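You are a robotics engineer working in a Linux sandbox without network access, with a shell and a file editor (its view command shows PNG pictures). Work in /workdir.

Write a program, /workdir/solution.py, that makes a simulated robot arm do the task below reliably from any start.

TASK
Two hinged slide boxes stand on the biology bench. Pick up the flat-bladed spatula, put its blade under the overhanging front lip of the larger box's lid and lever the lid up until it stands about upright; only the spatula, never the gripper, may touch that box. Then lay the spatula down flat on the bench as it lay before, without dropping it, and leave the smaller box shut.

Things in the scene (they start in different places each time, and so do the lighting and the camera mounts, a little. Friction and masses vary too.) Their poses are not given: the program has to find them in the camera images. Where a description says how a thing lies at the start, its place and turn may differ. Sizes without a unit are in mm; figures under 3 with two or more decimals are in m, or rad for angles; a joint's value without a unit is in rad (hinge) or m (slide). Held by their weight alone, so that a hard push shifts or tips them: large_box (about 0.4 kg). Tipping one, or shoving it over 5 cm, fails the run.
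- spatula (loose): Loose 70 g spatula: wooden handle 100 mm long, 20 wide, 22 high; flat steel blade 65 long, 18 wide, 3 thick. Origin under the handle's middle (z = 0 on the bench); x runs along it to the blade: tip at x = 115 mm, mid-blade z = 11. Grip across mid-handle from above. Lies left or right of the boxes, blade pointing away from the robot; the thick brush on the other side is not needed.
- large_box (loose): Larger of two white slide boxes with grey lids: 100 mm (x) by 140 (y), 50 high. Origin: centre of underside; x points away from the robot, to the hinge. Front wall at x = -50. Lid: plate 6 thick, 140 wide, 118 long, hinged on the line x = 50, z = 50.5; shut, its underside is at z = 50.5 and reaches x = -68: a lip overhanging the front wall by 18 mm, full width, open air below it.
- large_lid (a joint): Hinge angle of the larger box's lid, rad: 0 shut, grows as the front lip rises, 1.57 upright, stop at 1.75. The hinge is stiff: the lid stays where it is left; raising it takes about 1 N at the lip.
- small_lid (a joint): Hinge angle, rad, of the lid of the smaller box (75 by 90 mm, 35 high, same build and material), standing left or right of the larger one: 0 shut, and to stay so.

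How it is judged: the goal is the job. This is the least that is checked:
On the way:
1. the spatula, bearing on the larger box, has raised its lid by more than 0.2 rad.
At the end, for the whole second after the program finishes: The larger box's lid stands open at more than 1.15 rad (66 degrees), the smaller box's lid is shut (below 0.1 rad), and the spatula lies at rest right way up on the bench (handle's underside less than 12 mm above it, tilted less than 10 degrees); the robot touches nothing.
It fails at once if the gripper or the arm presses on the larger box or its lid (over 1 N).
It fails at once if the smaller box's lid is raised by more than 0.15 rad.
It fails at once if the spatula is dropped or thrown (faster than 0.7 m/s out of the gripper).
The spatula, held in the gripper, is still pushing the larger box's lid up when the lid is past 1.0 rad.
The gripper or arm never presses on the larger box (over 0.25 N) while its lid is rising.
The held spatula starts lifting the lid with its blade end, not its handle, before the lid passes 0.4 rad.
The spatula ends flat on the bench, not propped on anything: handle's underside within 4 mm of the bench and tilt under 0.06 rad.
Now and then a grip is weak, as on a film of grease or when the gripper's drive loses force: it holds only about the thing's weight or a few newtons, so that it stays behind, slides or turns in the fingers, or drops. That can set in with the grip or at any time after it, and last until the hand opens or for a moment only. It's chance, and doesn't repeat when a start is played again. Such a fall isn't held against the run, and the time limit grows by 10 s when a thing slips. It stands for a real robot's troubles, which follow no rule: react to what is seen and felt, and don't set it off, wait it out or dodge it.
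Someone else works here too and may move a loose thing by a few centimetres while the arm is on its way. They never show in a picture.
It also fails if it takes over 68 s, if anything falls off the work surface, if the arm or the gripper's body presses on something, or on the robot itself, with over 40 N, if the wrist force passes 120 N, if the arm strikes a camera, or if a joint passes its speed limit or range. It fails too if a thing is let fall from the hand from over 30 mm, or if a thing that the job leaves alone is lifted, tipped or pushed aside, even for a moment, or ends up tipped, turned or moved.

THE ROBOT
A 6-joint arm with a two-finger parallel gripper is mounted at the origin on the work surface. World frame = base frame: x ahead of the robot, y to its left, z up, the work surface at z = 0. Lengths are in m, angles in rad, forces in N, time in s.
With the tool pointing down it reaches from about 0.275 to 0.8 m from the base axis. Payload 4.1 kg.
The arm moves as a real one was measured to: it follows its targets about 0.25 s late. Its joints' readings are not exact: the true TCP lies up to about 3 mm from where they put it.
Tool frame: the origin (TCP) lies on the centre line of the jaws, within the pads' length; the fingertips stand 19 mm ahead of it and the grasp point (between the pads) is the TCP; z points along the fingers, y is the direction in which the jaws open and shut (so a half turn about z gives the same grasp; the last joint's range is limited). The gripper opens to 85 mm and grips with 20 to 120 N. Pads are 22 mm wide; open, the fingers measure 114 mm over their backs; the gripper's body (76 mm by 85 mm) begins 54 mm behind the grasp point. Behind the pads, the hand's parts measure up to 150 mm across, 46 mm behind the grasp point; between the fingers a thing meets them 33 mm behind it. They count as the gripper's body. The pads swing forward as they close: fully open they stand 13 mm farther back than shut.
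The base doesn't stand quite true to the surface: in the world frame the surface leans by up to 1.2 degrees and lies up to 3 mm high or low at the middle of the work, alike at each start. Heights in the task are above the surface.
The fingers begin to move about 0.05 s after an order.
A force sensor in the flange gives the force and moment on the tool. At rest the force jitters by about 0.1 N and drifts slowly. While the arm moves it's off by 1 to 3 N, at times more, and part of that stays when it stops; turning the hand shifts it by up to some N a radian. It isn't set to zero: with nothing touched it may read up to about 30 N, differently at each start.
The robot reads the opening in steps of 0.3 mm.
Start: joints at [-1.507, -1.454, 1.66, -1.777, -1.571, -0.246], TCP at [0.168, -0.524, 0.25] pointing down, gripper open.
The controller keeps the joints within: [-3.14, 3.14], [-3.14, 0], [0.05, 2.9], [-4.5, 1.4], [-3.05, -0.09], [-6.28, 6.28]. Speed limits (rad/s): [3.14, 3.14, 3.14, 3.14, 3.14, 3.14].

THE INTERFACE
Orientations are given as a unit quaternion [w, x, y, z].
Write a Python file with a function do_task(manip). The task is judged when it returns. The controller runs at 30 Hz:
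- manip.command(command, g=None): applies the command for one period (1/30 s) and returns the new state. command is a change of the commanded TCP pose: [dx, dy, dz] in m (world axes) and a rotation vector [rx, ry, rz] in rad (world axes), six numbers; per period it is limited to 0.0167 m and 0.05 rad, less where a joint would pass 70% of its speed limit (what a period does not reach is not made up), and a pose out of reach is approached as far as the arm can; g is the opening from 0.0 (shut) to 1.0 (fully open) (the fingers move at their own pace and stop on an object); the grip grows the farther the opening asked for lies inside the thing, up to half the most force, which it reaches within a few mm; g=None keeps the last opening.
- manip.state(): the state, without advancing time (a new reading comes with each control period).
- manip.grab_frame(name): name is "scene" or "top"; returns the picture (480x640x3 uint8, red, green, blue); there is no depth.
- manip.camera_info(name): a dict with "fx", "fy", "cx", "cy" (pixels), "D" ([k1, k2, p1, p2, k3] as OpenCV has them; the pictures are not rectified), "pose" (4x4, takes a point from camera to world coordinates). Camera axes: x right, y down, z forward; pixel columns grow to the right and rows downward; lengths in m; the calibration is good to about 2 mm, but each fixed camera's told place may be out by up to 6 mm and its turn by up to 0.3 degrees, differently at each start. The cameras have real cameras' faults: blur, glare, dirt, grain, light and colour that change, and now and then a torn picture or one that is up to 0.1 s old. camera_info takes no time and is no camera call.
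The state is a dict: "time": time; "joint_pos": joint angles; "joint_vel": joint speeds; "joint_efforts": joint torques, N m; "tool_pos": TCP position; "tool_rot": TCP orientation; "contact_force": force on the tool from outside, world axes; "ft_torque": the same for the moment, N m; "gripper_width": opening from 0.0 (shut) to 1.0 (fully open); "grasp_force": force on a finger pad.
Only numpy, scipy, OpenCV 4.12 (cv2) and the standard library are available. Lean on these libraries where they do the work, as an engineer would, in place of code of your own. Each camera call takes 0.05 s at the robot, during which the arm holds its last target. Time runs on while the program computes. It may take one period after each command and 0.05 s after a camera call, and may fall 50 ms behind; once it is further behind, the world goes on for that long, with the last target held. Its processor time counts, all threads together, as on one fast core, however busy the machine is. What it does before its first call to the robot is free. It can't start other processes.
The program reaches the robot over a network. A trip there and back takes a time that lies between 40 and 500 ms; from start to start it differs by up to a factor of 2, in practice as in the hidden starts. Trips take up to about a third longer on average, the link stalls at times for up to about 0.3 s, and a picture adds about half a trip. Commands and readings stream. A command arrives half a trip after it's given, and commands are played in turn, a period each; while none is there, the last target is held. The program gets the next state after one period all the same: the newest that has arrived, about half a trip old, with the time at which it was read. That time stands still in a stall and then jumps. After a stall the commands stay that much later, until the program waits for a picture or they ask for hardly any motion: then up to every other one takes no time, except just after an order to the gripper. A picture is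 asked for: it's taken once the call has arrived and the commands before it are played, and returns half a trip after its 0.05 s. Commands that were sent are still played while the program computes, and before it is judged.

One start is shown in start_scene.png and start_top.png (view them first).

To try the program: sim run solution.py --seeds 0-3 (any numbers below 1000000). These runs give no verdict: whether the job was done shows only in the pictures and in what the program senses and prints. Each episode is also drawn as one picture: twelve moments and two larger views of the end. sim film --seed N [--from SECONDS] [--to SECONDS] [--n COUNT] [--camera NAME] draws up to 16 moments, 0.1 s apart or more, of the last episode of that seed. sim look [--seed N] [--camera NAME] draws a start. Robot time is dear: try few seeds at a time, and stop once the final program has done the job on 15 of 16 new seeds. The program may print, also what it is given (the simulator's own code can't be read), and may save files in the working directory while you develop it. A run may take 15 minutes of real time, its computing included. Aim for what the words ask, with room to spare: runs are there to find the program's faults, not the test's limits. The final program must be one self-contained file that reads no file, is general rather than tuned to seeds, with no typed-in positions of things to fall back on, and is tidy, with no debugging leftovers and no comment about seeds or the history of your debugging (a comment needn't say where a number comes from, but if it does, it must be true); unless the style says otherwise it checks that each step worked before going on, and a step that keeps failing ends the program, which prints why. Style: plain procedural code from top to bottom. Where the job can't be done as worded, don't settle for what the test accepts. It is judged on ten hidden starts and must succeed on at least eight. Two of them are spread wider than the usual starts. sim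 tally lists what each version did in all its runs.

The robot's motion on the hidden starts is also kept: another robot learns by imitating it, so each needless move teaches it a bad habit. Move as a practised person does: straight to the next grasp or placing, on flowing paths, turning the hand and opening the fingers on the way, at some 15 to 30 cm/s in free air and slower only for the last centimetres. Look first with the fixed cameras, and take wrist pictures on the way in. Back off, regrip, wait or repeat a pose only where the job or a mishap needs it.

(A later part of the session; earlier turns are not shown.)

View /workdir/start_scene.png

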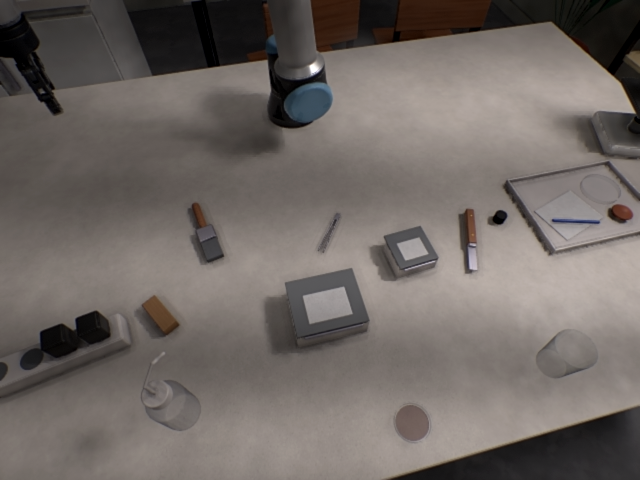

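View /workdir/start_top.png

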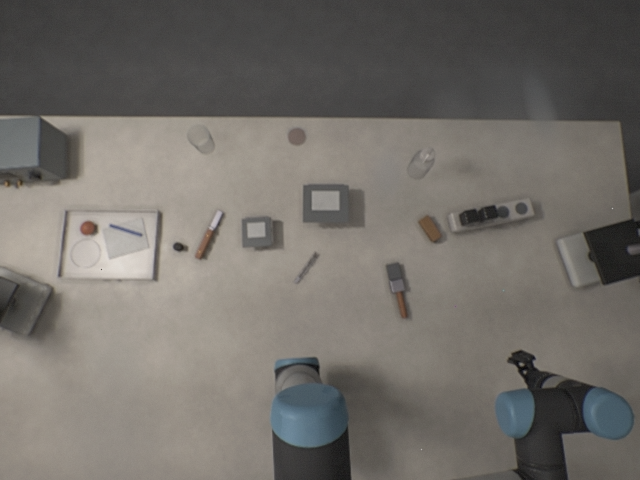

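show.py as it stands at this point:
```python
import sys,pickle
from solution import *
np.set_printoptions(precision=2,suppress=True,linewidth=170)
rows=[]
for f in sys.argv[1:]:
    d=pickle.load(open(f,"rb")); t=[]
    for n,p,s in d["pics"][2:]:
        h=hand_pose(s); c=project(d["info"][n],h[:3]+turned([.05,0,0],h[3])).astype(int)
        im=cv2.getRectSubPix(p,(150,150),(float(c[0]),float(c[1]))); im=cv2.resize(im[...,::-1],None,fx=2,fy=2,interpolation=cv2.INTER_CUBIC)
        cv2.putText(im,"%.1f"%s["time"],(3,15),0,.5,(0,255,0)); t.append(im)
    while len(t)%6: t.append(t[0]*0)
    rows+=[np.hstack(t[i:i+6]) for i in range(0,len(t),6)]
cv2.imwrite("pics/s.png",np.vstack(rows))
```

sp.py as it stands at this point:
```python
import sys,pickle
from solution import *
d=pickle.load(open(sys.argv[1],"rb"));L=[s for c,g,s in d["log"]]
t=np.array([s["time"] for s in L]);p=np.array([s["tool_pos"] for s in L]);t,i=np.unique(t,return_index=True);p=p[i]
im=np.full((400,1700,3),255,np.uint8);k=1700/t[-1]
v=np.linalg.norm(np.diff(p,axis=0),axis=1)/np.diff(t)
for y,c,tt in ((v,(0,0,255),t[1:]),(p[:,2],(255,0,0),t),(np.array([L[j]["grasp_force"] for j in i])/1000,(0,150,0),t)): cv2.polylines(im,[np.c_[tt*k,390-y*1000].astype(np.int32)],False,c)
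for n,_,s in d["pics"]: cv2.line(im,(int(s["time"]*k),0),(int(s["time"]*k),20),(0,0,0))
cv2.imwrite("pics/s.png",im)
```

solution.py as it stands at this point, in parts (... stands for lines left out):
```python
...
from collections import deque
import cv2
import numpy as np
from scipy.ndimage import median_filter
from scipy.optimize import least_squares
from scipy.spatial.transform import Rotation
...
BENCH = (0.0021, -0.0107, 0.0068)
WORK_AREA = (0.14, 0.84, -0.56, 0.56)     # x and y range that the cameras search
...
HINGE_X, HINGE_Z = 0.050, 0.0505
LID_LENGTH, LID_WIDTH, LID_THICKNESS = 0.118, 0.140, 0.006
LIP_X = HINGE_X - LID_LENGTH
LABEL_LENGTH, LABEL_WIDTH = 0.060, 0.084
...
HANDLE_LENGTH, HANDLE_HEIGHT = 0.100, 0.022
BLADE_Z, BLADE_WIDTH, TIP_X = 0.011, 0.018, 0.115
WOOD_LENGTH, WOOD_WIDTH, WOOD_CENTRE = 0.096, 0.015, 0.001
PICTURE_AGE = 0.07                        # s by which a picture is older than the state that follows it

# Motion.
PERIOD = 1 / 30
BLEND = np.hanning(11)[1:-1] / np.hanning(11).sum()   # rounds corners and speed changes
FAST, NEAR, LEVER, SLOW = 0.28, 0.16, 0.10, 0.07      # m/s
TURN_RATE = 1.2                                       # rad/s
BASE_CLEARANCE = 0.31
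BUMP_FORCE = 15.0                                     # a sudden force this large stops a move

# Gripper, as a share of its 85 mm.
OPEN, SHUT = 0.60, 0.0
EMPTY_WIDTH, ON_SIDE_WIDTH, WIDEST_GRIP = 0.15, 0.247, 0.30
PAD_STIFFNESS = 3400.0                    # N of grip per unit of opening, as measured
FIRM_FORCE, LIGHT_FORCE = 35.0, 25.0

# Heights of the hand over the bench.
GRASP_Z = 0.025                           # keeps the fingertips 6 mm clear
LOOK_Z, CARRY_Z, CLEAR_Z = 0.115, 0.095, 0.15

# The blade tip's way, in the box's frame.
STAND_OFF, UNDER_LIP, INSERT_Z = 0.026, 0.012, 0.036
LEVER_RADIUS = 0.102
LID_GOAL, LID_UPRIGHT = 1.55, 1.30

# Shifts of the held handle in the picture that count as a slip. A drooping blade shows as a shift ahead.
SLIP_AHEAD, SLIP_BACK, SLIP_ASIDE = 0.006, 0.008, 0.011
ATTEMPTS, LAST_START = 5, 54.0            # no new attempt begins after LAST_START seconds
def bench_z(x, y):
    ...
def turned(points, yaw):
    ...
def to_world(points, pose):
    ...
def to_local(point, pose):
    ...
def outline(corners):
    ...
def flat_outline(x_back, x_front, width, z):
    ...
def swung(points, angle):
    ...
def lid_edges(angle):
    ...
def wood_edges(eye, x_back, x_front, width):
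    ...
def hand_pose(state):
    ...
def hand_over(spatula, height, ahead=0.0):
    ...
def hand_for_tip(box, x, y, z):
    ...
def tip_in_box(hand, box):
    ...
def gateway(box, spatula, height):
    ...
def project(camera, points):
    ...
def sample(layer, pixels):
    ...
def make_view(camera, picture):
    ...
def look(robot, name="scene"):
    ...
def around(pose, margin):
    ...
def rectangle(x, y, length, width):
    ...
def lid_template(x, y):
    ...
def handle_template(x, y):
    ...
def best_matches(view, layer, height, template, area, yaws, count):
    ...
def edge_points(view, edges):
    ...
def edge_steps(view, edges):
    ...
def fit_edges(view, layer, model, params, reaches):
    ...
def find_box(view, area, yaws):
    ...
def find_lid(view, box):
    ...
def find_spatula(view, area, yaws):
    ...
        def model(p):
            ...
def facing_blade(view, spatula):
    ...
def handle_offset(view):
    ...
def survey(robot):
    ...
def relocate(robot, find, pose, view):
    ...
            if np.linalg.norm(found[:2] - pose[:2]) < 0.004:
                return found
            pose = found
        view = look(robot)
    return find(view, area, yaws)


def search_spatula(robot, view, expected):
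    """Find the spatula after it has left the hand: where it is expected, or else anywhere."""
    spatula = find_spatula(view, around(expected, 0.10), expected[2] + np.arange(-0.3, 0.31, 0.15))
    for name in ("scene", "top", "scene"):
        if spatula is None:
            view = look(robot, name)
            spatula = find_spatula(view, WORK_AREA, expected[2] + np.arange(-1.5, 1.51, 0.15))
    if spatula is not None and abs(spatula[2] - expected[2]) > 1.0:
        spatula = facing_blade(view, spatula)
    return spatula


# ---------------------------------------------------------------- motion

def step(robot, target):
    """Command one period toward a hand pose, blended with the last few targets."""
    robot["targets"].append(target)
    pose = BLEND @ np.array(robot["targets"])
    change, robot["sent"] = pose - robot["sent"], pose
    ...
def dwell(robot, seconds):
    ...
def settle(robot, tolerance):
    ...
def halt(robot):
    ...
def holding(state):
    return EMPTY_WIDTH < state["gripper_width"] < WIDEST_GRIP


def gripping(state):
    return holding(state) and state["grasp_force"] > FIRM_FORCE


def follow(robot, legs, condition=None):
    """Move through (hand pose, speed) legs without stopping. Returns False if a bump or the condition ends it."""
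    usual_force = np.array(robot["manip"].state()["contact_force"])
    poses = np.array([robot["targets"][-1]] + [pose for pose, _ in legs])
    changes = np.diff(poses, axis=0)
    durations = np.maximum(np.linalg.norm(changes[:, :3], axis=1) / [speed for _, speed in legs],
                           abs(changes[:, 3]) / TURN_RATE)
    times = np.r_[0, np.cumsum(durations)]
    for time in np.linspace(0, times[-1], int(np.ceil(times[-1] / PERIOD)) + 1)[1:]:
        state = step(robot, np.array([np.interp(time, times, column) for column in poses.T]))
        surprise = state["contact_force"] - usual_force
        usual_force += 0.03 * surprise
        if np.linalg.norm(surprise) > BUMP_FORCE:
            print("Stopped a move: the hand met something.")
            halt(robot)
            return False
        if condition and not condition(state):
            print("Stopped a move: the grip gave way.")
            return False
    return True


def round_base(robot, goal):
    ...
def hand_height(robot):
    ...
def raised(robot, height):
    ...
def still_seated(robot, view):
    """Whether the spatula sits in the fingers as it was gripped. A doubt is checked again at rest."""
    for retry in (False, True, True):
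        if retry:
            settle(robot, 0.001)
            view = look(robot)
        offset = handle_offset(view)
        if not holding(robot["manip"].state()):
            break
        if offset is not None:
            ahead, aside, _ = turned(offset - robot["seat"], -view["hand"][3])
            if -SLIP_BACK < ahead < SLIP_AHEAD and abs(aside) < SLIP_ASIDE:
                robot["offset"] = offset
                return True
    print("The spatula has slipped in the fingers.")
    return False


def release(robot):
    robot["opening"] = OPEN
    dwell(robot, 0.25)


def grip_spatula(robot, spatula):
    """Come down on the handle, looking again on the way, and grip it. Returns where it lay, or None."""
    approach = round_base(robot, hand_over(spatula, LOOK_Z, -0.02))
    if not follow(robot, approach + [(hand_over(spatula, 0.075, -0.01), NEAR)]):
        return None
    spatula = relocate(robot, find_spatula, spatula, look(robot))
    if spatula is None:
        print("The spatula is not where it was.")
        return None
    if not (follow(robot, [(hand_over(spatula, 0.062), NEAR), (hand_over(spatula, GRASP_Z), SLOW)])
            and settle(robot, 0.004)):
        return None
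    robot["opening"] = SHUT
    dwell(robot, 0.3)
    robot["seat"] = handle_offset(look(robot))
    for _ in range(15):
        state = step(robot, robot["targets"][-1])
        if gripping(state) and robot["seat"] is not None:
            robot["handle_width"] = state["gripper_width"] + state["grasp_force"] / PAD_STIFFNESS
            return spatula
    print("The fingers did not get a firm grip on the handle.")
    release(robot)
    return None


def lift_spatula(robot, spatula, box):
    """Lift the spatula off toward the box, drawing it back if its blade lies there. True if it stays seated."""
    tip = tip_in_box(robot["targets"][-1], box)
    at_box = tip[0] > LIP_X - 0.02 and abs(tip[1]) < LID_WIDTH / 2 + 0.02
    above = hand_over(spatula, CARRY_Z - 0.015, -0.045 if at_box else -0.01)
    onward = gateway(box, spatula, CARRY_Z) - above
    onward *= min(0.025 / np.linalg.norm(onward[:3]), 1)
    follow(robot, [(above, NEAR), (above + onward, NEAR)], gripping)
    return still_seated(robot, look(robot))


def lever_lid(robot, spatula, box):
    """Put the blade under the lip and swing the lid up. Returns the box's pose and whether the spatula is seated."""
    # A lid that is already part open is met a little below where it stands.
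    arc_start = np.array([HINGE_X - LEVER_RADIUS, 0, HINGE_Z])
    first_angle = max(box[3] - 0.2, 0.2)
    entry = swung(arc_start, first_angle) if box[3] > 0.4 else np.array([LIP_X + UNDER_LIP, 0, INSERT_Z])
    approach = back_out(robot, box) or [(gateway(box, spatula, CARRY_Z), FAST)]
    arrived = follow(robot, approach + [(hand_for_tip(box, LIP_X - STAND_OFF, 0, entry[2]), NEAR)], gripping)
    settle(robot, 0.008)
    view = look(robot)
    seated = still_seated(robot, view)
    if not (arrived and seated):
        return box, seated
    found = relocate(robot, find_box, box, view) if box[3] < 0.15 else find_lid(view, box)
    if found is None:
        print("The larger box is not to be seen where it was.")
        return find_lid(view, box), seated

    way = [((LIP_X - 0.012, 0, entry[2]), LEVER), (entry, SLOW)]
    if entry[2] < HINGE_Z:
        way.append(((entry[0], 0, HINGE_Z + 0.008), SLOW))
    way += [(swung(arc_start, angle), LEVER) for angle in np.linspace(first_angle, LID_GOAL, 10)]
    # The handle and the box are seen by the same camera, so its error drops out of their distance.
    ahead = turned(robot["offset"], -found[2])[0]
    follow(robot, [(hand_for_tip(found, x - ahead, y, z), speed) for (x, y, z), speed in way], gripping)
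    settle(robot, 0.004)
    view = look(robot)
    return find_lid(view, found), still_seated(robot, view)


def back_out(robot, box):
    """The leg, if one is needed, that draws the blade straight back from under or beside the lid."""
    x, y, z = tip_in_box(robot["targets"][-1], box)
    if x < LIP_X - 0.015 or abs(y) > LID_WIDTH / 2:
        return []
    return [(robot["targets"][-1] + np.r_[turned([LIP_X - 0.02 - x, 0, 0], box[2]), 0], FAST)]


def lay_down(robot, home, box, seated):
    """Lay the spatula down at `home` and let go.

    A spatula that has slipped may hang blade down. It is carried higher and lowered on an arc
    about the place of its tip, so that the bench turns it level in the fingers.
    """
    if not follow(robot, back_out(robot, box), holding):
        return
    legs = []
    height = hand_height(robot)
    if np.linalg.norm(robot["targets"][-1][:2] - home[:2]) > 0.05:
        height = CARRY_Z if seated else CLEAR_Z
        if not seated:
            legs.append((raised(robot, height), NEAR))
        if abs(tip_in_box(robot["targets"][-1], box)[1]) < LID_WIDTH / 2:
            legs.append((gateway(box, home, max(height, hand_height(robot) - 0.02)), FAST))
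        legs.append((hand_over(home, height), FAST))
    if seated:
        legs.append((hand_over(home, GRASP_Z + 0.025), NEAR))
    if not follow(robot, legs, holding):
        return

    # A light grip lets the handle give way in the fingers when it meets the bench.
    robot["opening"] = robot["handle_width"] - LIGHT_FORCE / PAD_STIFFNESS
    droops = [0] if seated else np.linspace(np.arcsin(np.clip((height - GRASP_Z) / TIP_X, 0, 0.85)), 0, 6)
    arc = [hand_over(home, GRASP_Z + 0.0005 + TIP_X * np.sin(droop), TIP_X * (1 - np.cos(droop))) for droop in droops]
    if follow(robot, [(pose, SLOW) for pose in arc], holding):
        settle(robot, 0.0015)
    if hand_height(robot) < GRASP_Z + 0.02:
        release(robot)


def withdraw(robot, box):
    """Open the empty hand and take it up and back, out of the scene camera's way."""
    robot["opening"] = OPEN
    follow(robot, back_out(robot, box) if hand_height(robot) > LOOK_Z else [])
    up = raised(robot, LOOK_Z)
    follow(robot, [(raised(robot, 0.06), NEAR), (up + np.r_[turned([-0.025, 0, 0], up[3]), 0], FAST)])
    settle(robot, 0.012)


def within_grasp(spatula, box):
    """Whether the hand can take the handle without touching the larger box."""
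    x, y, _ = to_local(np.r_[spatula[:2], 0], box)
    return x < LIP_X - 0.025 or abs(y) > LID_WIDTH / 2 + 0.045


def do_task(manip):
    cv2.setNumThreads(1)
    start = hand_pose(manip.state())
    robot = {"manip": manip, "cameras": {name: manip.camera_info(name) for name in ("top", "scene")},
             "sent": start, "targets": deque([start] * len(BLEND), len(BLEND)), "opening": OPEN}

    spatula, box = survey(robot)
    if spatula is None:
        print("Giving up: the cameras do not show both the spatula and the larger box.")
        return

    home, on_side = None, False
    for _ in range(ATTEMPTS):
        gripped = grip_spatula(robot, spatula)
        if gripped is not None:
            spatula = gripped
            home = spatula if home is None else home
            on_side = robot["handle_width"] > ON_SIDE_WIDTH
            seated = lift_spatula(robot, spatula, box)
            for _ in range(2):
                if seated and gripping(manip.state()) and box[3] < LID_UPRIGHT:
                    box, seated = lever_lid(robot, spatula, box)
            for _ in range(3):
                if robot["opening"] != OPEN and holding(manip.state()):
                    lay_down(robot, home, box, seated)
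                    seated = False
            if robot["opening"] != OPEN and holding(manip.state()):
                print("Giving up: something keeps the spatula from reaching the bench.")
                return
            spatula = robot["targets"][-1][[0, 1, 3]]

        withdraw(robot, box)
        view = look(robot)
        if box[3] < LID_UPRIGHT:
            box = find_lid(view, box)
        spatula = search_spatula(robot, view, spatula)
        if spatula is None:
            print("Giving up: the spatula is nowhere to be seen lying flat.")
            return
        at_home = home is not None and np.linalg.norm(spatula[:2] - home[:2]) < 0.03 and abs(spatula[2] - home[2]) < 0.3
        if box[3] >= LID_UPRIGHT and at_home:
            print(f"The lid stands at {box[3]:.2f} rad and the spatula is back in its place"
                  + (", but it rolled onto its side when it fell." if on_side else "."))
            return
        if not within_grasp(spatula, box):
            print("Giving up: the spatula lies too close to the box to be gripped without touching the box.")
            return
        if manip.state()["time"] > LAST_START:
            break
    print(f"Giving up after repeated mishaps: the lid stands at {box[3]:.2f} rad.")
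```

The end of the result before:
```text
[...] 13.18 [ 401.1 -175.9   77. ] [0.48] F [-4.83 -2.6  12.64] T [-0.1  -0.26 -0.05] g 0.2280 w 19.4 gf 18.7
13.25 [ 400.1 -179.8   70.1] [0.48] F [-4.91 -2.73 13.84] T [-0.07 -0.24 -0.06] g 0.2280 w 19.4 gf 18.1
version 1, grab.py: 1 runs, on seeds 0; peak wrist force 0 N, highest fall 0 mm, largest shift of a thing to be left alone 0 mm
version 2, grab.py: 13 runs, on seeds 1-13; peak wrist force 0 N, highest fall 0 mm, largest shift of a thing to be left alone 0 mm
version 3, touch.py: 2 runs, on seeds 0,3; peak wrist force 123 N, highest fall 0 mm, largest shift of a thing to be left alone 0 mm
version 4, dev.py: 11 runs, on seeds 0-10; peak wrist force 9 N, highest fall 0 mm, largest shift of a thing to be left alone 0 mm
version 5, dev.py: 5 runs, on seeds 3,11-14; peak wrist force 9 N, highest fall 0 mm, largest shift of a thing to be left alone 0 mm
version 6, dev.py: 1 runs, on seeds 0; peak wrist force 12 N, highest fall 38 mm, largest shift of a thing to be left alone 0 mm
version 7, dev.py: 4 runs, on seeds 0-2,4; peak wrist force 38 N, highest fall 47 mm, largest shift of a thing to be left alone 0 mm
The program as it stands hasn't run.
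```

```bash
cd /workdir; cat > t8.py <<'E'
exec(open("t4.py").read().split("for W,")[0])
np.set_printoptions(precision=3)
d=pickle.load(open("rec/3272_28136.pkl","rb"));t=[]
for k in (9,10,11,12,14,16):
    n,p,s=d["pics"][k]; v=make_view(d["info"][n],p); last.clear()
    print(k,n,find_spatula(v,around([.47,-.09],.14),np.arange(0,1.2,.15)),last[0])
    c=project(d["info"][n],np.array([.49,-.08,0]));g=lambda im:cv2.resize(cv2.getRectSubPix(im,(100,100),(float(c[0]),float(c[1]))),None,fx=3,fy=3,interpolation=cv2.INTER_CUBIC)
    t.append(np.vstack([cv2.convertScaleAbs(g(p)[...,::-1],alpha=1.6),cv2.cvtColor(np.uint8(np.clip(g(v["wood"])*700+60,0,255)),cv2.COLOR_GRAY2BGR)]))
cv2.imwrite("pics/s.png",np.hstack(t))
E
python3 t8.py
```

View /workdir/pics/s.png

```text
9 scene None (array([ 0.508, -0.085,  0.708,  0.081,  0.014]), np.float64(0.15376401093820746), np.float32(0.060478088))
10 scene None (array([ 0.508, -0.085,  0.703,  0.081,  0.014]), np.float64(0.1659332211719738), np.float32(0.06179476))
11 top [ 0.51  -0.079  0.523] (array([ 0.51 , -0.079,  0.523,  0.095,  0.019]), np.float64(0.05371299717801193), np.float32(0.03915229))
12 scene None (array([ 0.508, -0.084,  0.706,  0.081,  0.014]), np.float64(0.18607813134856352), np.float32(0.055612177))
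14 scene None (array([ 0.509, -0.084,  0.7  ,  0.077,  0.014]), np.float64(0.16748827991362591), np.float32(0.056402452))
16 scene None (array([ 0.508, -0.085,  0.695,  0.081,  0.014]), np.float64(0.2120640588010736), np.float32(0.05645735))
```

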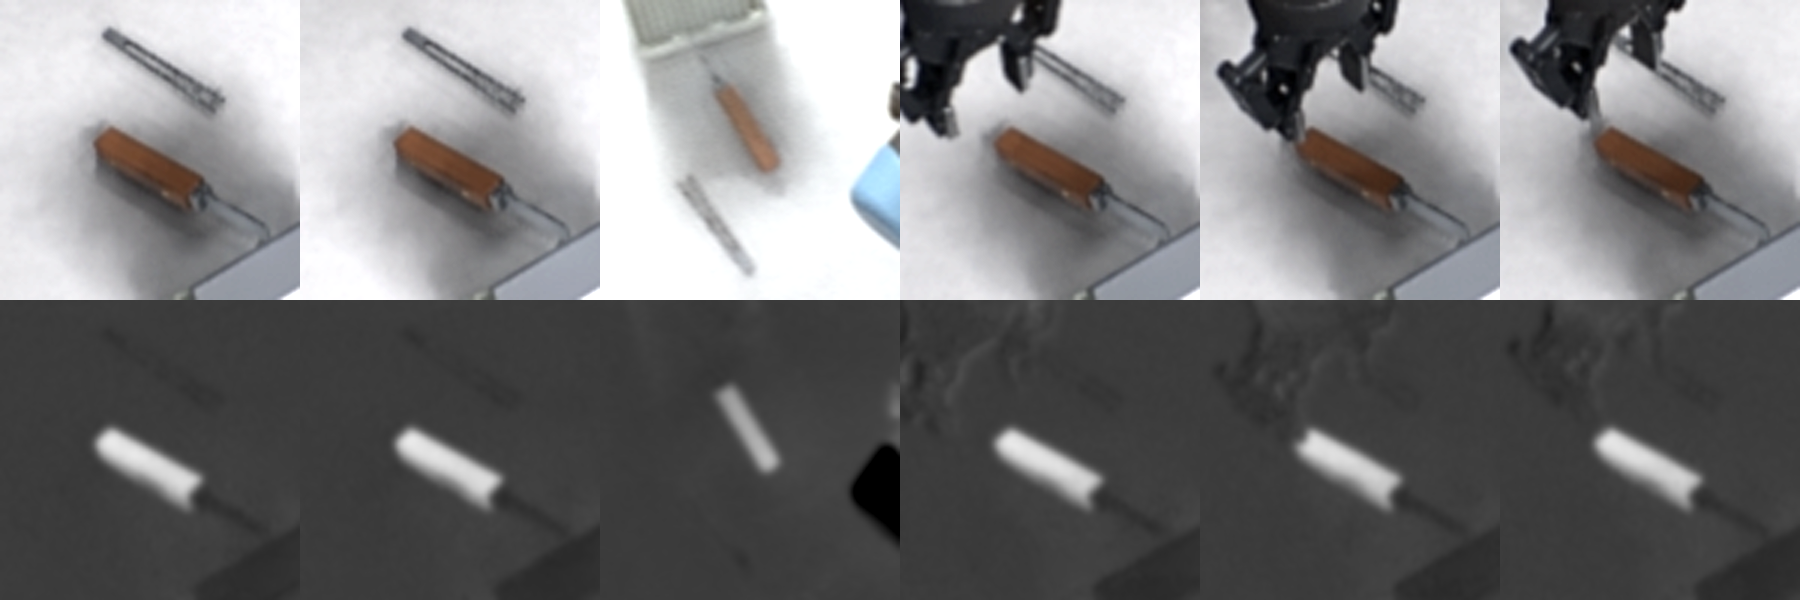

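```bash
cd /workdir; python3 - <<'E'
s=open("solution.py").read()
def rep(a,b):
    global s
    assert s.count(a)==1,a
    s=s.replace(a,b)
a=s.index("def search_spatula");b=s.index("# ---------------------------------------------------------------- motion")
s=s[:a].rstrip()+"\n\n\n"+s[b:]
rep('''def within_grasp''','''def search_spatula(robot, view, expected, aside):
    """Find the spatula after it has left the hand. Returns its pose, or None, and whether it lies flat.

    A spatula that is propped on something looks too short from the side but not from above,
    so the last resort is the top camera, with the hand taken to the pose `aside`.
    """
    yaws = expected[2] + np.arange(-1.5, 1.51, 0.15)
    spatula = find_spatula(view, around(expected, 0.10), yaws[8:13])
    if spatula is None:
        view = look(robot)
        spatula = find_spatula(view, WORK_AREA, yaws)
    flat = spatula is not None
    if not flat:
        follow(robot, round_base(robot, aside))
        settle(robot, 0.01)
        view = look(robot)
        spatula = find_spatula(view, WORK_AREA, yaws)
        flat = spatula is not None
    if not flat:
        view = look(robot, "top")
        spatula = find_spatula(view, WORK_AREA, yaws)
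    if spatula is not None and abs(spatula[2] - expected[2]) > 1.0:
        spatula = facing_blade(view, spatula)
    return spatula, flat


def within_grasp''')
rep('''def grip_spatula(robot, spatula):
    """Come down on the handle, looking again on the way, and grip it. Returns where it lay, or None."""''',
'''def grip_spatula(robot, spatula, flat):
    """Come down on the handle, looking again on the way if it lies flat, and grip it. Returns where it lay, or None."""''')
rep('''    spatula = relocate(robot, find_spatula, spatula, look(robot))
''','''    if flat:
        spatula = relocate(robot, find_spatula, spatula, look(robot))
''')
rep('''if gripping(state) and robot["seat"] is not None:''','''if gripping(state):''')
rep('''        if offset is not None:
            ahead''','''        if offset is not None and robot["seat"] is not None:
            ahead''')
rep('''"""Lift the spatula off toward the box, drawing it back if its blade lies there. True if it stays seated."""''','''"""Lift the spatula off toward the box, drawing it back if its blade lies there."""''')
rep('''    follow(robot, [(above, NEAR), (above + onward, NEAR)], gripping)
    return still_seated(robot, look(robot))
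''','''    follow(robot, [(above, NEAR), (above + onward, NEAR)], gripping)
''')
a=s.index("    if seated:\n        legs.append((hand_over(home, GRASP_Z + 0.025)");b=s.index("def withdraw")
s=s[:a]+'''    if seated:
        legs.append((hand_over(home, GRASP_Z + 0.025), NEAR))
    else:
        steepest = np.arcsin(np.clip((height - GRASP_Z) / TIP_X, 0, 0.85))
        legs += [(hand_over(home, GRASP_Z + TIP_X * np.sin(droop), TIP_X * (1 - np.cos(droop))), LEVER)
                 for droop in np.linspace(steepest, 0, 5, endpoint=False)]
    rest = hand_over(home, GRASP_Z + 0.0005)
    arrived = follow(robot, legs + [(rest, SLOW)], holding)

    # A light grip lets the handle give way in the fingers when it meets the bench.
    robot["opening"] = robot["handle_width"] - LIGHT_FORCE / PAD_STIFFNESS
    if arrived:
        free_force = robot["manip"].state()["contact_force"][2]
        for _ in range(30):
            state = step(robot, rest)
            if state["tool_pos"][2] < rest[2] + 0.002 or state["contact_force"][2] > free_force + TOUCH_FORCE:
                break
        release(robot)


'''+s[b:]
rep("BUMP_FORCE = 15.0  ","TOUCH_FORCE = 5.0\nBUMP_FORCE = 15.0  ")
a=s.index("    home, on_side = None, False");
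s=s[:a]+'''    home, flat, on_side = spatula, True, False
    for attempt in range(ATTEMPTS):
        gripped = grip_spatula(robot, spatula, flat)
        if gripped is not None:
            spatula = gripped
            if attempt == 0:
                home = spatula
            on_side = robot["handle_width"] > ON_SIDE_WIDTH
            lift_spatula(robot, spatula, box)
            seated = flat and still_seated(robot, look(robot))
            for _ in range(2):
                if seated and gripping(manip.state()) and box[3] < LID_UPRIGHT:
                    box, seated = lever_lid(robot, spatula, box)
            for _ in range(3):
                if in_hand(robot):
                    lay_down(robot, home, box, seated)
                    seated = False
            if in_hand(robot):
                print("Giving up: something keeps the spatula from reaching the bench.")
                return
            spatula = robot["targets"][-1][[0, 1, 3]]

        withdraw(robot, box)
        view = look(robot)
        if box[3] < LID_UPRIGHT:
            box = find_lid(view, box)
        spatula, flat = search_spatula(robot, view, spatula, hand_over(home, CLEAR_Z, -0.05))
        if spatula is None:
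            print("Giving up: neither camera shows the spatula.")
            return
        at_home = flat and np.linalg.norm(spatula[:2] - home[:2]) < 0.03 and abs(spatula[2] - home[2]) < 0.3
        if box[3] >= LID_UPRIGHT and at_home:
            print(f"The lid stands at {box[3]:.2f} rad and the spatula is back in its place"
                  + (", but it rolled onto its side when it fell." if on_side else "."))
            return
        if not within_grasp(spatula, box):
            print("Giving up: the spatula lies too close to the box to be gripped without touching the box.")
            return
        if manip.state()["time"] > LAST_START:
            break
    print(f"Giving up after repeated mishaps: the lid stands at {box[3]:.2f} rad.")
'''
rep('''def follow(''','''def in_hand(robot):
    return robot["opening"] < OPEN and holding(robot["manip"].state())


def follow(''')
rep("FIRM_FORCE, LIGHT_FORCE = 35.0, 25.0","FIRM_FORCE, LIGHT_FORCE = 35.0, 28.0")
open("solution.py","w").write(s)
E
python3 mkdev.py "g=s.inject(g,{3272:(3,62,6,.25,0),3386:(2,12,999,.2335,1),3283:(3,45,999,.2330,1),3642:(3,70,6,.25,0)})"; sim run dev.py --seeds 1,2,4,6
```

```text
seed 1: ran (31.59 s, 0.29 s of it while the program computed)
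  peaks (forces smoothed over 0.04 s; joint_speed as a share of its limit): {'wrist_N': 7.3, 'joint_speed': 0.29}
  printed:
    inject at 8.2667
    Stopped a move: the grip gave way.
    The spatula has slipped in the fingers.
    Stopped a move: the grip gave way.
    The lid stands at 1.45 rad and the spatula is back in its place, but it rolled onto its side when it fell.
    rec/3272_1979.pkl 19 [[2.3, 5.5, 0.0], [3.2, 5.8, 0.0], [3.0, 6.7, 0.0], 'lid 0.98/0', None, 'lid 0.98/0', [-21.1, 4.1, 0.0], 'lid 0.98/0', [1.8, 6.1, 0.0], [2.7, 6.1, 0.0], [2.7, 6.8, 0.0], 'lid 0.98/0', 'lid 1.45/0', [0.2, 6.0, 0.0]]
seed 2: stopped at 11.32 s: the arm or the gripper's body pressed on something with over 40 N (gripper body on spatula_c0) (11.32 s, 0.1 s of it while the program computed)
  peaks (forces smoothed over 0.04 s; joint_speed as a share of its limit): {'wrist_N': 16.69, 'joint_speed': 0.36}; upsets: ['spatula was moved 19 mm at 1.8 s']
  printed:
    inject at 5.0667
    Stopped a move: the hand met something.
seed 4: ran (29.07 s, 0.1 s of it while the program computed)
  peaks (forces smoothed over 0.04 s; joint_speed as a share of its limit): {'wrist_N': 11.77, 'joint_speed': 0.37}
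  printed:
    inject at 8.3167
    The spatula has slipped in the fingers.
    The lid stands at 1.48 rad and the spatula is back in its place.
    rec/3283_1982.pkl 16 [[1.2, 2.7, 0.0], [3.4, 2.4, 0.0], [-0.5, -0.6, 0.0], 'lid 0.48/12', [4.6, -10.1, 0.0], [4.1, -9.7, 0.0], [4.0, -9.8, 0.0], 'lid 0.45/0', [1.3, 2.4, 0.0], [1.8, 2.4, 0.0], [-0.8, -0.5, 0.0], 'lid 0.45/0', 'lid 1.48/3', [-0.6, -0.0, 0.0]]
seed 6: ran (32.47 s, 0.22 s of it while the program computed)
  peaks (forces smoothed over 0.04 s; joint_speed as a share of its limit): {'wrist_N': 11.12, 'joint_speed': 0.23}
  printed:
    inject at 8.6417
    The spatula has slipped in the fingers.
    The lid stands at 1.50 rad and the spatula is back in its place.
    rec/3642_1985.pkl 19 [[1.1, -0.8, 0.0], [0.7, 0.2, 0.0], [-0.4, 0.4, 0.0], 'lid 1.23/0', None, 'lid 1.23/0', [-15.0, 4.4, 0.0], 'lid 1.23/0', [1.0, -0.1, 0.0], [1.5, -0.0, 0.0], [-0.6, 1.1, 0.0], 'lid 1.23/0', 'lid 1.50/0', [-1.4, 1.4, 0.0]]
seed 1 drawn, picture: /workdir/pics/film_41_1.png
seed 2 drawn, picture: /workdir/pics/film_41_2.png
seed 4 drawn, picture: /workdir/pics/film_41_4.png
seed 6 drawn, picture: /workdir/pics/film_41_6.png
4 run
```

```bash
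cd /workdir; sim film --seed 2 --from 5 --to 11.3 --n 16; ls -t pics | head -2; sim tally | tail -3; python3 show.py rec/3272_1979.pkl rec/3642_1985.pkl
```

View /workdir/pics/film_41_2.png

View /workdir/pics/s.png

```text
picture: /workdir/pics/part_0_2.png
part_0_2.png
film_41_6.png
version 7, dev.py: 4 runs, on seeds 0-2,4; peak wrist force 38 N, highest fall 47 mm, largest shift of a thing to be left alone 0 mm
version 8, dev.py: 4 runs, on seeds 1-2,4,6; peak wrist force 17 N, highest fall 61 mm, largest shift of a thing to be left alone 0 mm
The program as it stands hasn't run.
```

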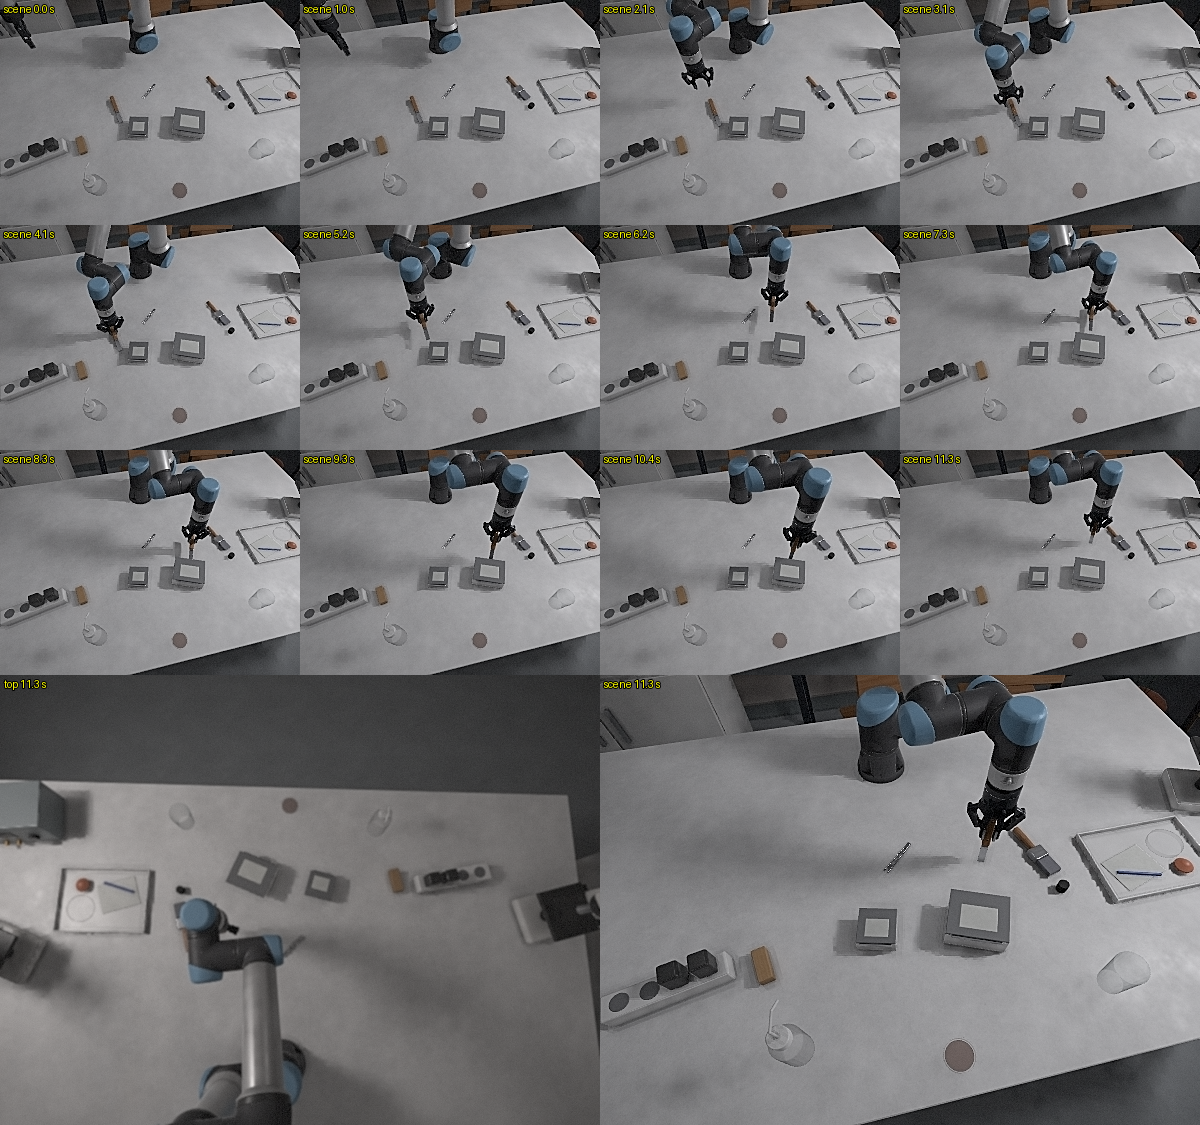

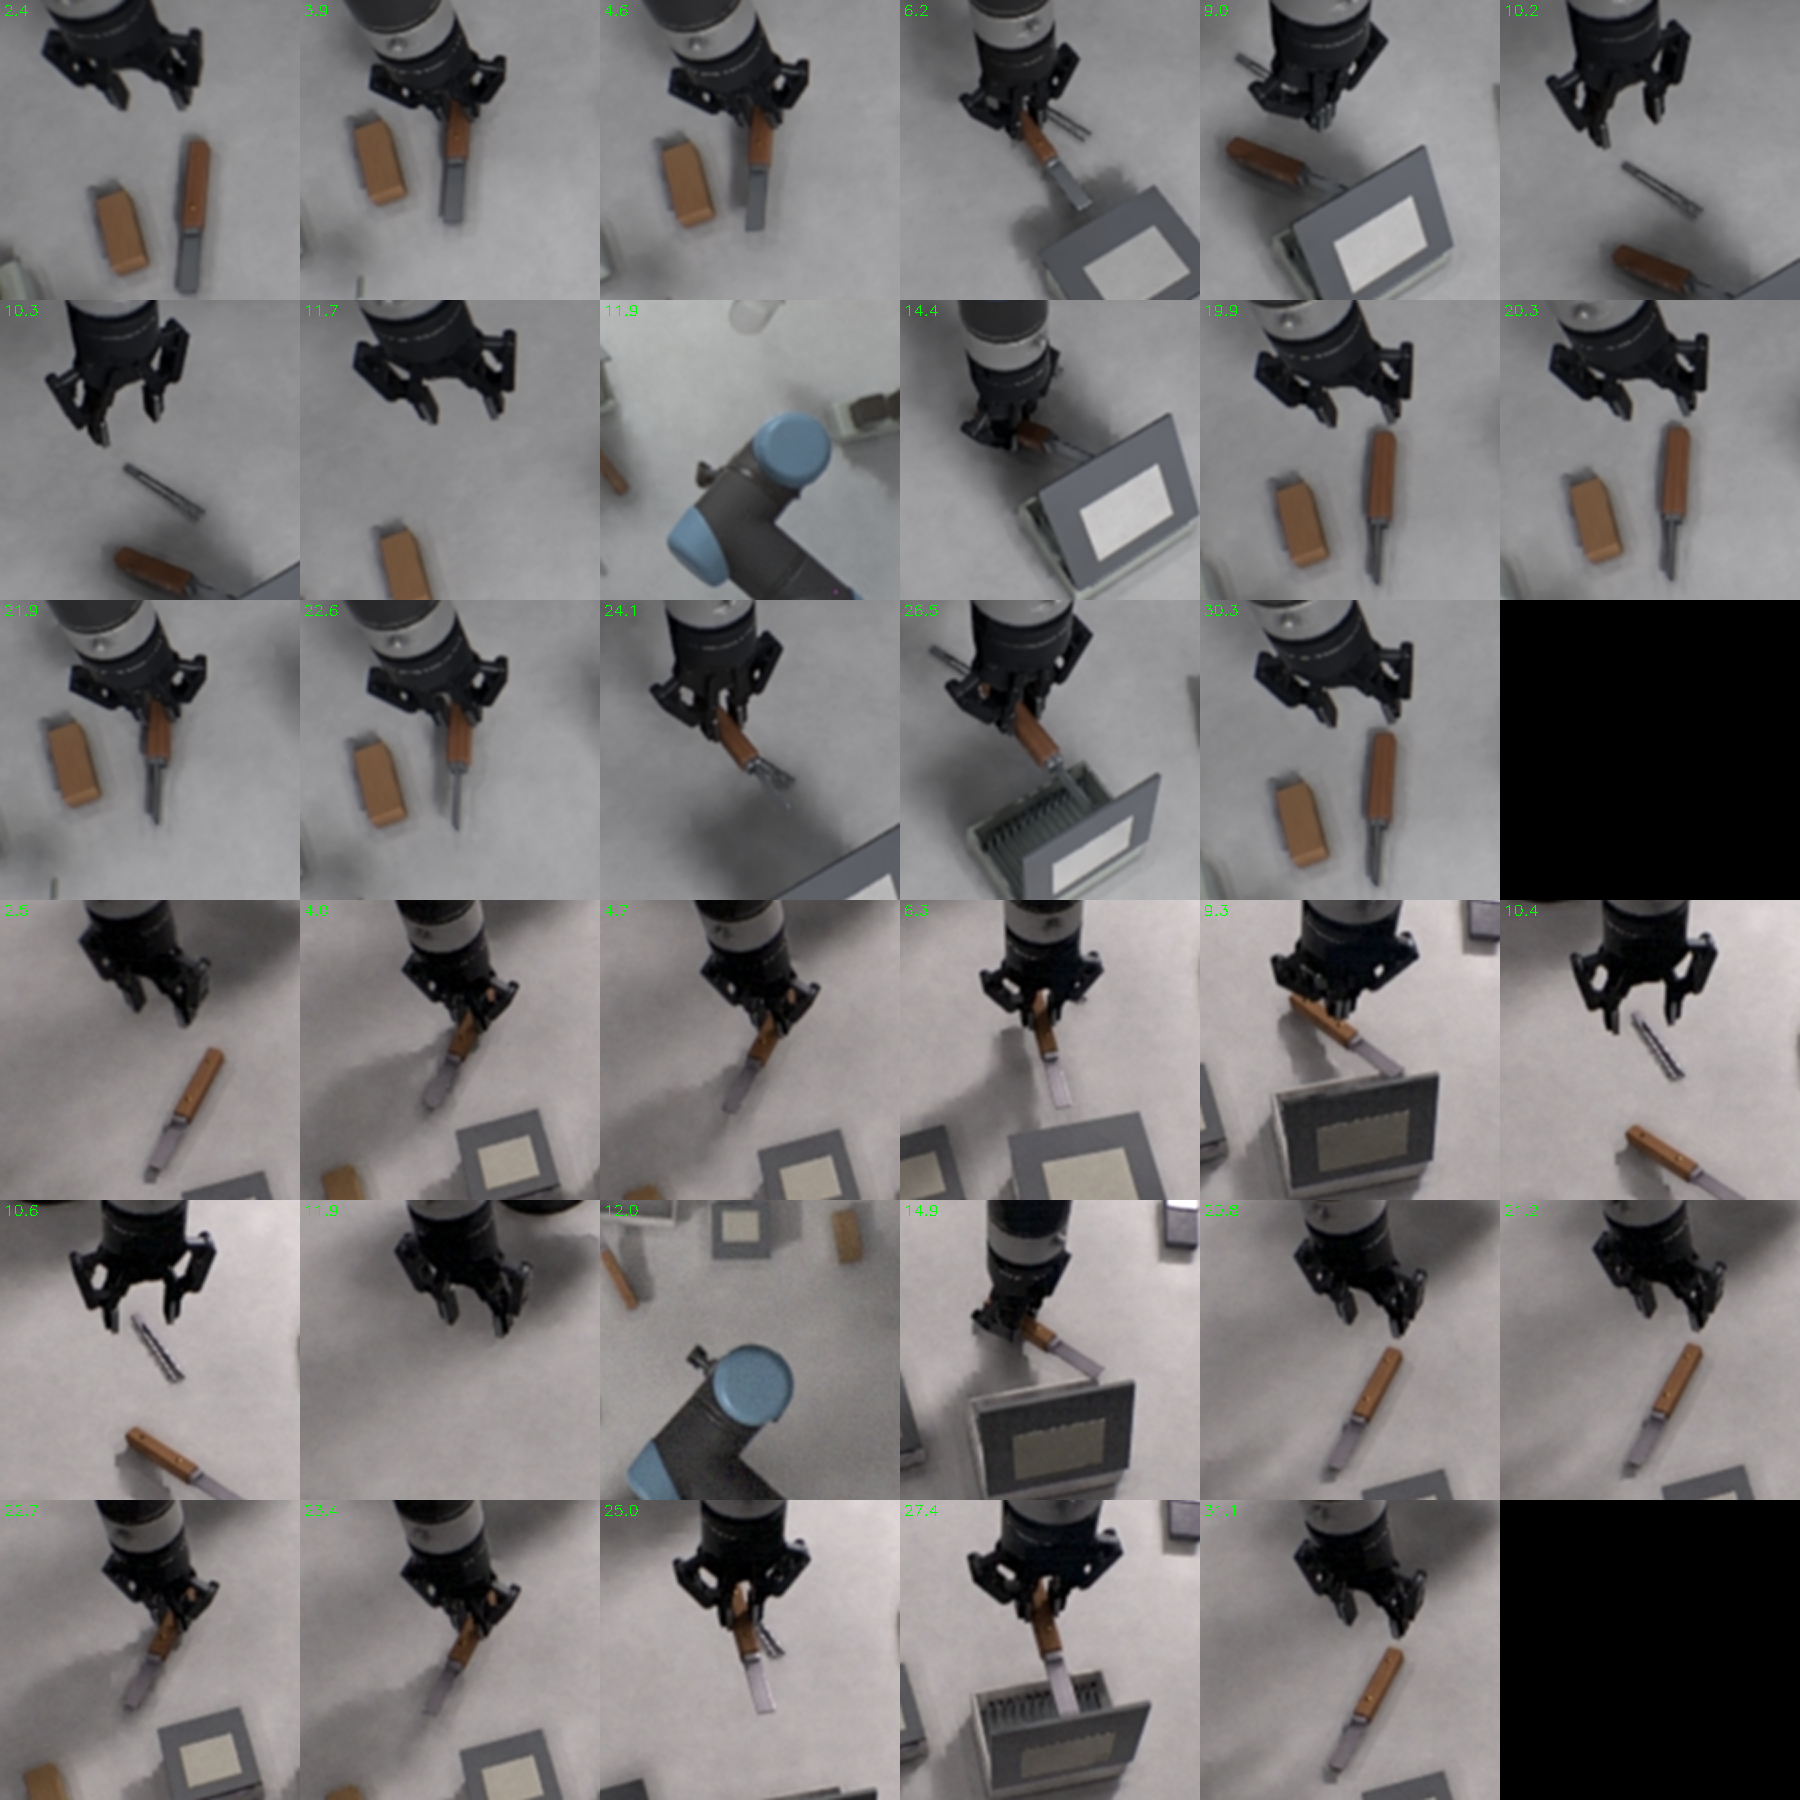

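```bash
cd /workdir; python3 - <<'E'
s=open("solution.py").read()
def rep(a,b):
    global s
    assert s.count(a)==1,a
    s=s.replace(a,b)
rep('''    approach = back_out(robot, box) or [(gateway(box, spatula, CARRY_Z), FAST)]
    arrived = follow(robot, approach + [(hand_for_tip(box, LIP_X - STAND_OFF, 0, entry[2]), NEAR)], gripping)
''','''    arrived = follow(robot, [(gateway(box, spatula, CARRY_Z), FAST),
                             (hand_for_tip(box, LIP_X - STAND_OFF, 0, entry[2]), NEAR)], gripping)
''')
rep('''    return find_lid(view, found), still_seated(robot, view)
''','''    box = find_lid(view, found)
    x, _, z = tip_in_box(view["hand"], found)
    if box[3] < np.arctan2(z - HINGE_Z, HINGE_X - x) - 0.25:
        print("The lid has not followed the blade.")
        return box, False
    return box, still_seated(robot, view)
''')
rep('''            for _ in range(2):
                if seated and gripping(manip.state()) and box[3] < LID_UPRIGHT:
                    box, seated = lever_lid(robot, spatula, box)
''','''            if seated and gripping(manip.state()) and box[3] < LID_UPRIGHT:
                box, seated = lever_lid(robot, spatula, box)
''')
a=s.index("def lay_down");b=s.index("    arrived = follow(robot, legs + [(rest")
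s=s[:a]+'''def lay_down(robot, home, box, seated):
    """Lay the spatula down at `home` and let go.

    A spatula that has slipped may hang blade down. It is carried higher and lowered on a backward
    arc that trails its tip, so that the bench turns it level in the fingers and it cannot jam.
    """
    if not follow(robot, back_out(robot, box), holding):
        return
    far = np.linalg.norm(robot["targets"][-1][:2] - home[:2]) > 0.06
    height = hand_height(robot) if not far else CARRY_Z if seated else CLEAR_Z
    legs = [(raised(robot, height), NEAR)] if far and not seated else []
    if far and abs(tip_in_box(robot["targets"][-1], box)[1]) < LID_WIDTH / 2:
        legs.append((gateway(box, home, max(height, hand_height(robot) - 0.02)), FAST))
    if seated:
        rest = hand_over(home, GRASP_Z + 0.0005)
        legs += [(hand_over(home, height), FAST), (hand_over(home, min(height, GRASP_Z + 0.025)), NEAR)]
    else:
        rest = hand_over(home, GRASP_Z + 0.0005, -TRAIL)
        droops = np.linspace(np.arcsin(np.clip((height - GRASP_Z) / TIP_X, 0, 0.95)), 0, 6, endpoint=False)
        aheads = (TIP_X + TRAIL / 2) * (1 - np.cos(droops)) - TRAIL
        legs.append((hand_over(home, height, aheads[0]), FAST))
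        legs += [(hand_over(home, GRASP_Z + TIP_X * np.sin(droop), ahead), LEVER) for droop, ahead in zip(droops, aheads)]
'''+s[b:]
rep("0.115, 0.095, 0.15\n","0.115, 0.095, 0.16\nTRAIL = 0.035                             # a slipped spatula is set down this far behind its place\n")
rep("home[:2]) < 0.03 and","home[:2]) < 0.05 and")
open("solution.py","w").write(s)
E
python3 mkdev.py "g=s.inject(g,{3386:(2,12,999,.2335,1),3641:(2,2,999,.2338,1),3376:(4,15,999,.2338,1),3272:(3,80,999,.2336,1)})"; sim run dev.py --seeds 1,2,9,10
```

```text
seed 1: ran (30.49 s, 0.12 s of it while the program computed)
  peaks (forces smoothed over 0.04 s; joint_speed as a share of its limit): {'wrist_N': 28.29, 'joint_speed': 0.26}
  printed:
    Stopped a move: the grip gave way.
    inject at 10.8583
    The lid has not followed the blade.
    The lid stands at 1.45 rad and the spatula is back in its place.
    rec/3272_7989.pkl 18 [[2.3, 5.4, 0.0], [2.2, 5.6, 0.0], 'lid 0.00/0', [2.2, 5.8, 0.0], [3.0, 5.7, 0.0], [2.8, 6.8, 0.0], 'lid 0.00/0', 'lid 0.00/0', [2.2, 6.0, 0.0], [7.2, 5.4, 0.0], [2.2, 6.8, 0.0], 'lid 1.45/0', [0.2, 6.0, 0.0]]
seed 2: ran (20.25 s, 0.1 s of it while the program computed)
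  peaks (forces smoothed over 0.04 s; joint_speed as a share of its limit): {'wrist_N': 9.93, 'joint_speed': 0.36}; upsets: ['spatula was moved 19 mm at 1.8 s']
  printed:
    Stopped a move: the grip gave way.
    inject at 4.6333
    The lid stands at 1.48 rad and the spatula is back in its place.
    rec/3386_7988.pkl 13 [[-0.0, 4.0, 0.0], [0.2, 3.2, 0.0], 'lid 0.00/0', [-0.2, 3.9, 0.0], [1.3, 4.2, 0.0], [-0.7, 2.7, 0.0], 'lid 1.48/0', [-2.2, 2.6, 0.0]]
seed 9: ran (27.97 s, 0.1 s of it while the program computed)
  peaks (forces smoothed over 0.04 s; joint_speed as a share of its limit): {'wrist_N': 9.9, 'joint_speed': 0.24}; upsets: ['spatula was moved 22 mm at 1.7 s']
  printed:
    inject at 7.5667
    The lid has not followed the blade.
    Stopped a move: the grip gave way.
    The lid stands at 1.43 rad and the spatula is back in its place.
    rec/3376_7990.pkl 16 [[1.3, 4.3, 0.0], [8.7, 7.5, 0.0], [1.4, 5.5, 0.0], [1.1, 3.9, 0.0], 'lid 0.00/0', 'lid 0.00/0', [1.4, 4.4, 0.0], [5.9, 6.4, 0.0], [4.0, 3.8, 0.0], 'lid 1.43/0', [2.2, 2.8, 0.0]]
seed 10: ran (29.12 s, 0.11 s of it while the program computed)
  peaks (forces smoothed over 0.04 s; joint_speed as a share of its limit): {'wrist_N': 12.02, 'joint_speed': 0.27}
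  printed:
    inject at 4.85
    The lid has not followed the blade.
    The lid stands at 1.48 rad and the spatula is back in its place.
    rec/3641_7991.pkl 14 [[0.6, 0.1, 0.0], [0.7, 2.9, 0.0], [2.0, 2.1, 0.0], 'lid 0.00/0', 'lid 0.00/0', [0.6, 0.5, 0.0], [1.0, 3.0, 0.0], [1.9, 2.3, 0.0], 'lid 1.48/0', [-0.2, 2.2, 0.0]]
seed 1 drawn, picture: /workdir/pics/film_45_1.png
seed 2 drawn, picture: /workdir/pics/film_45_2.png
seed 9 drawn, picture: /workdir/pics/film_45_9.png
seed 10 drawn, picture: /workdir/pics/film_45_10.png
4 run
```

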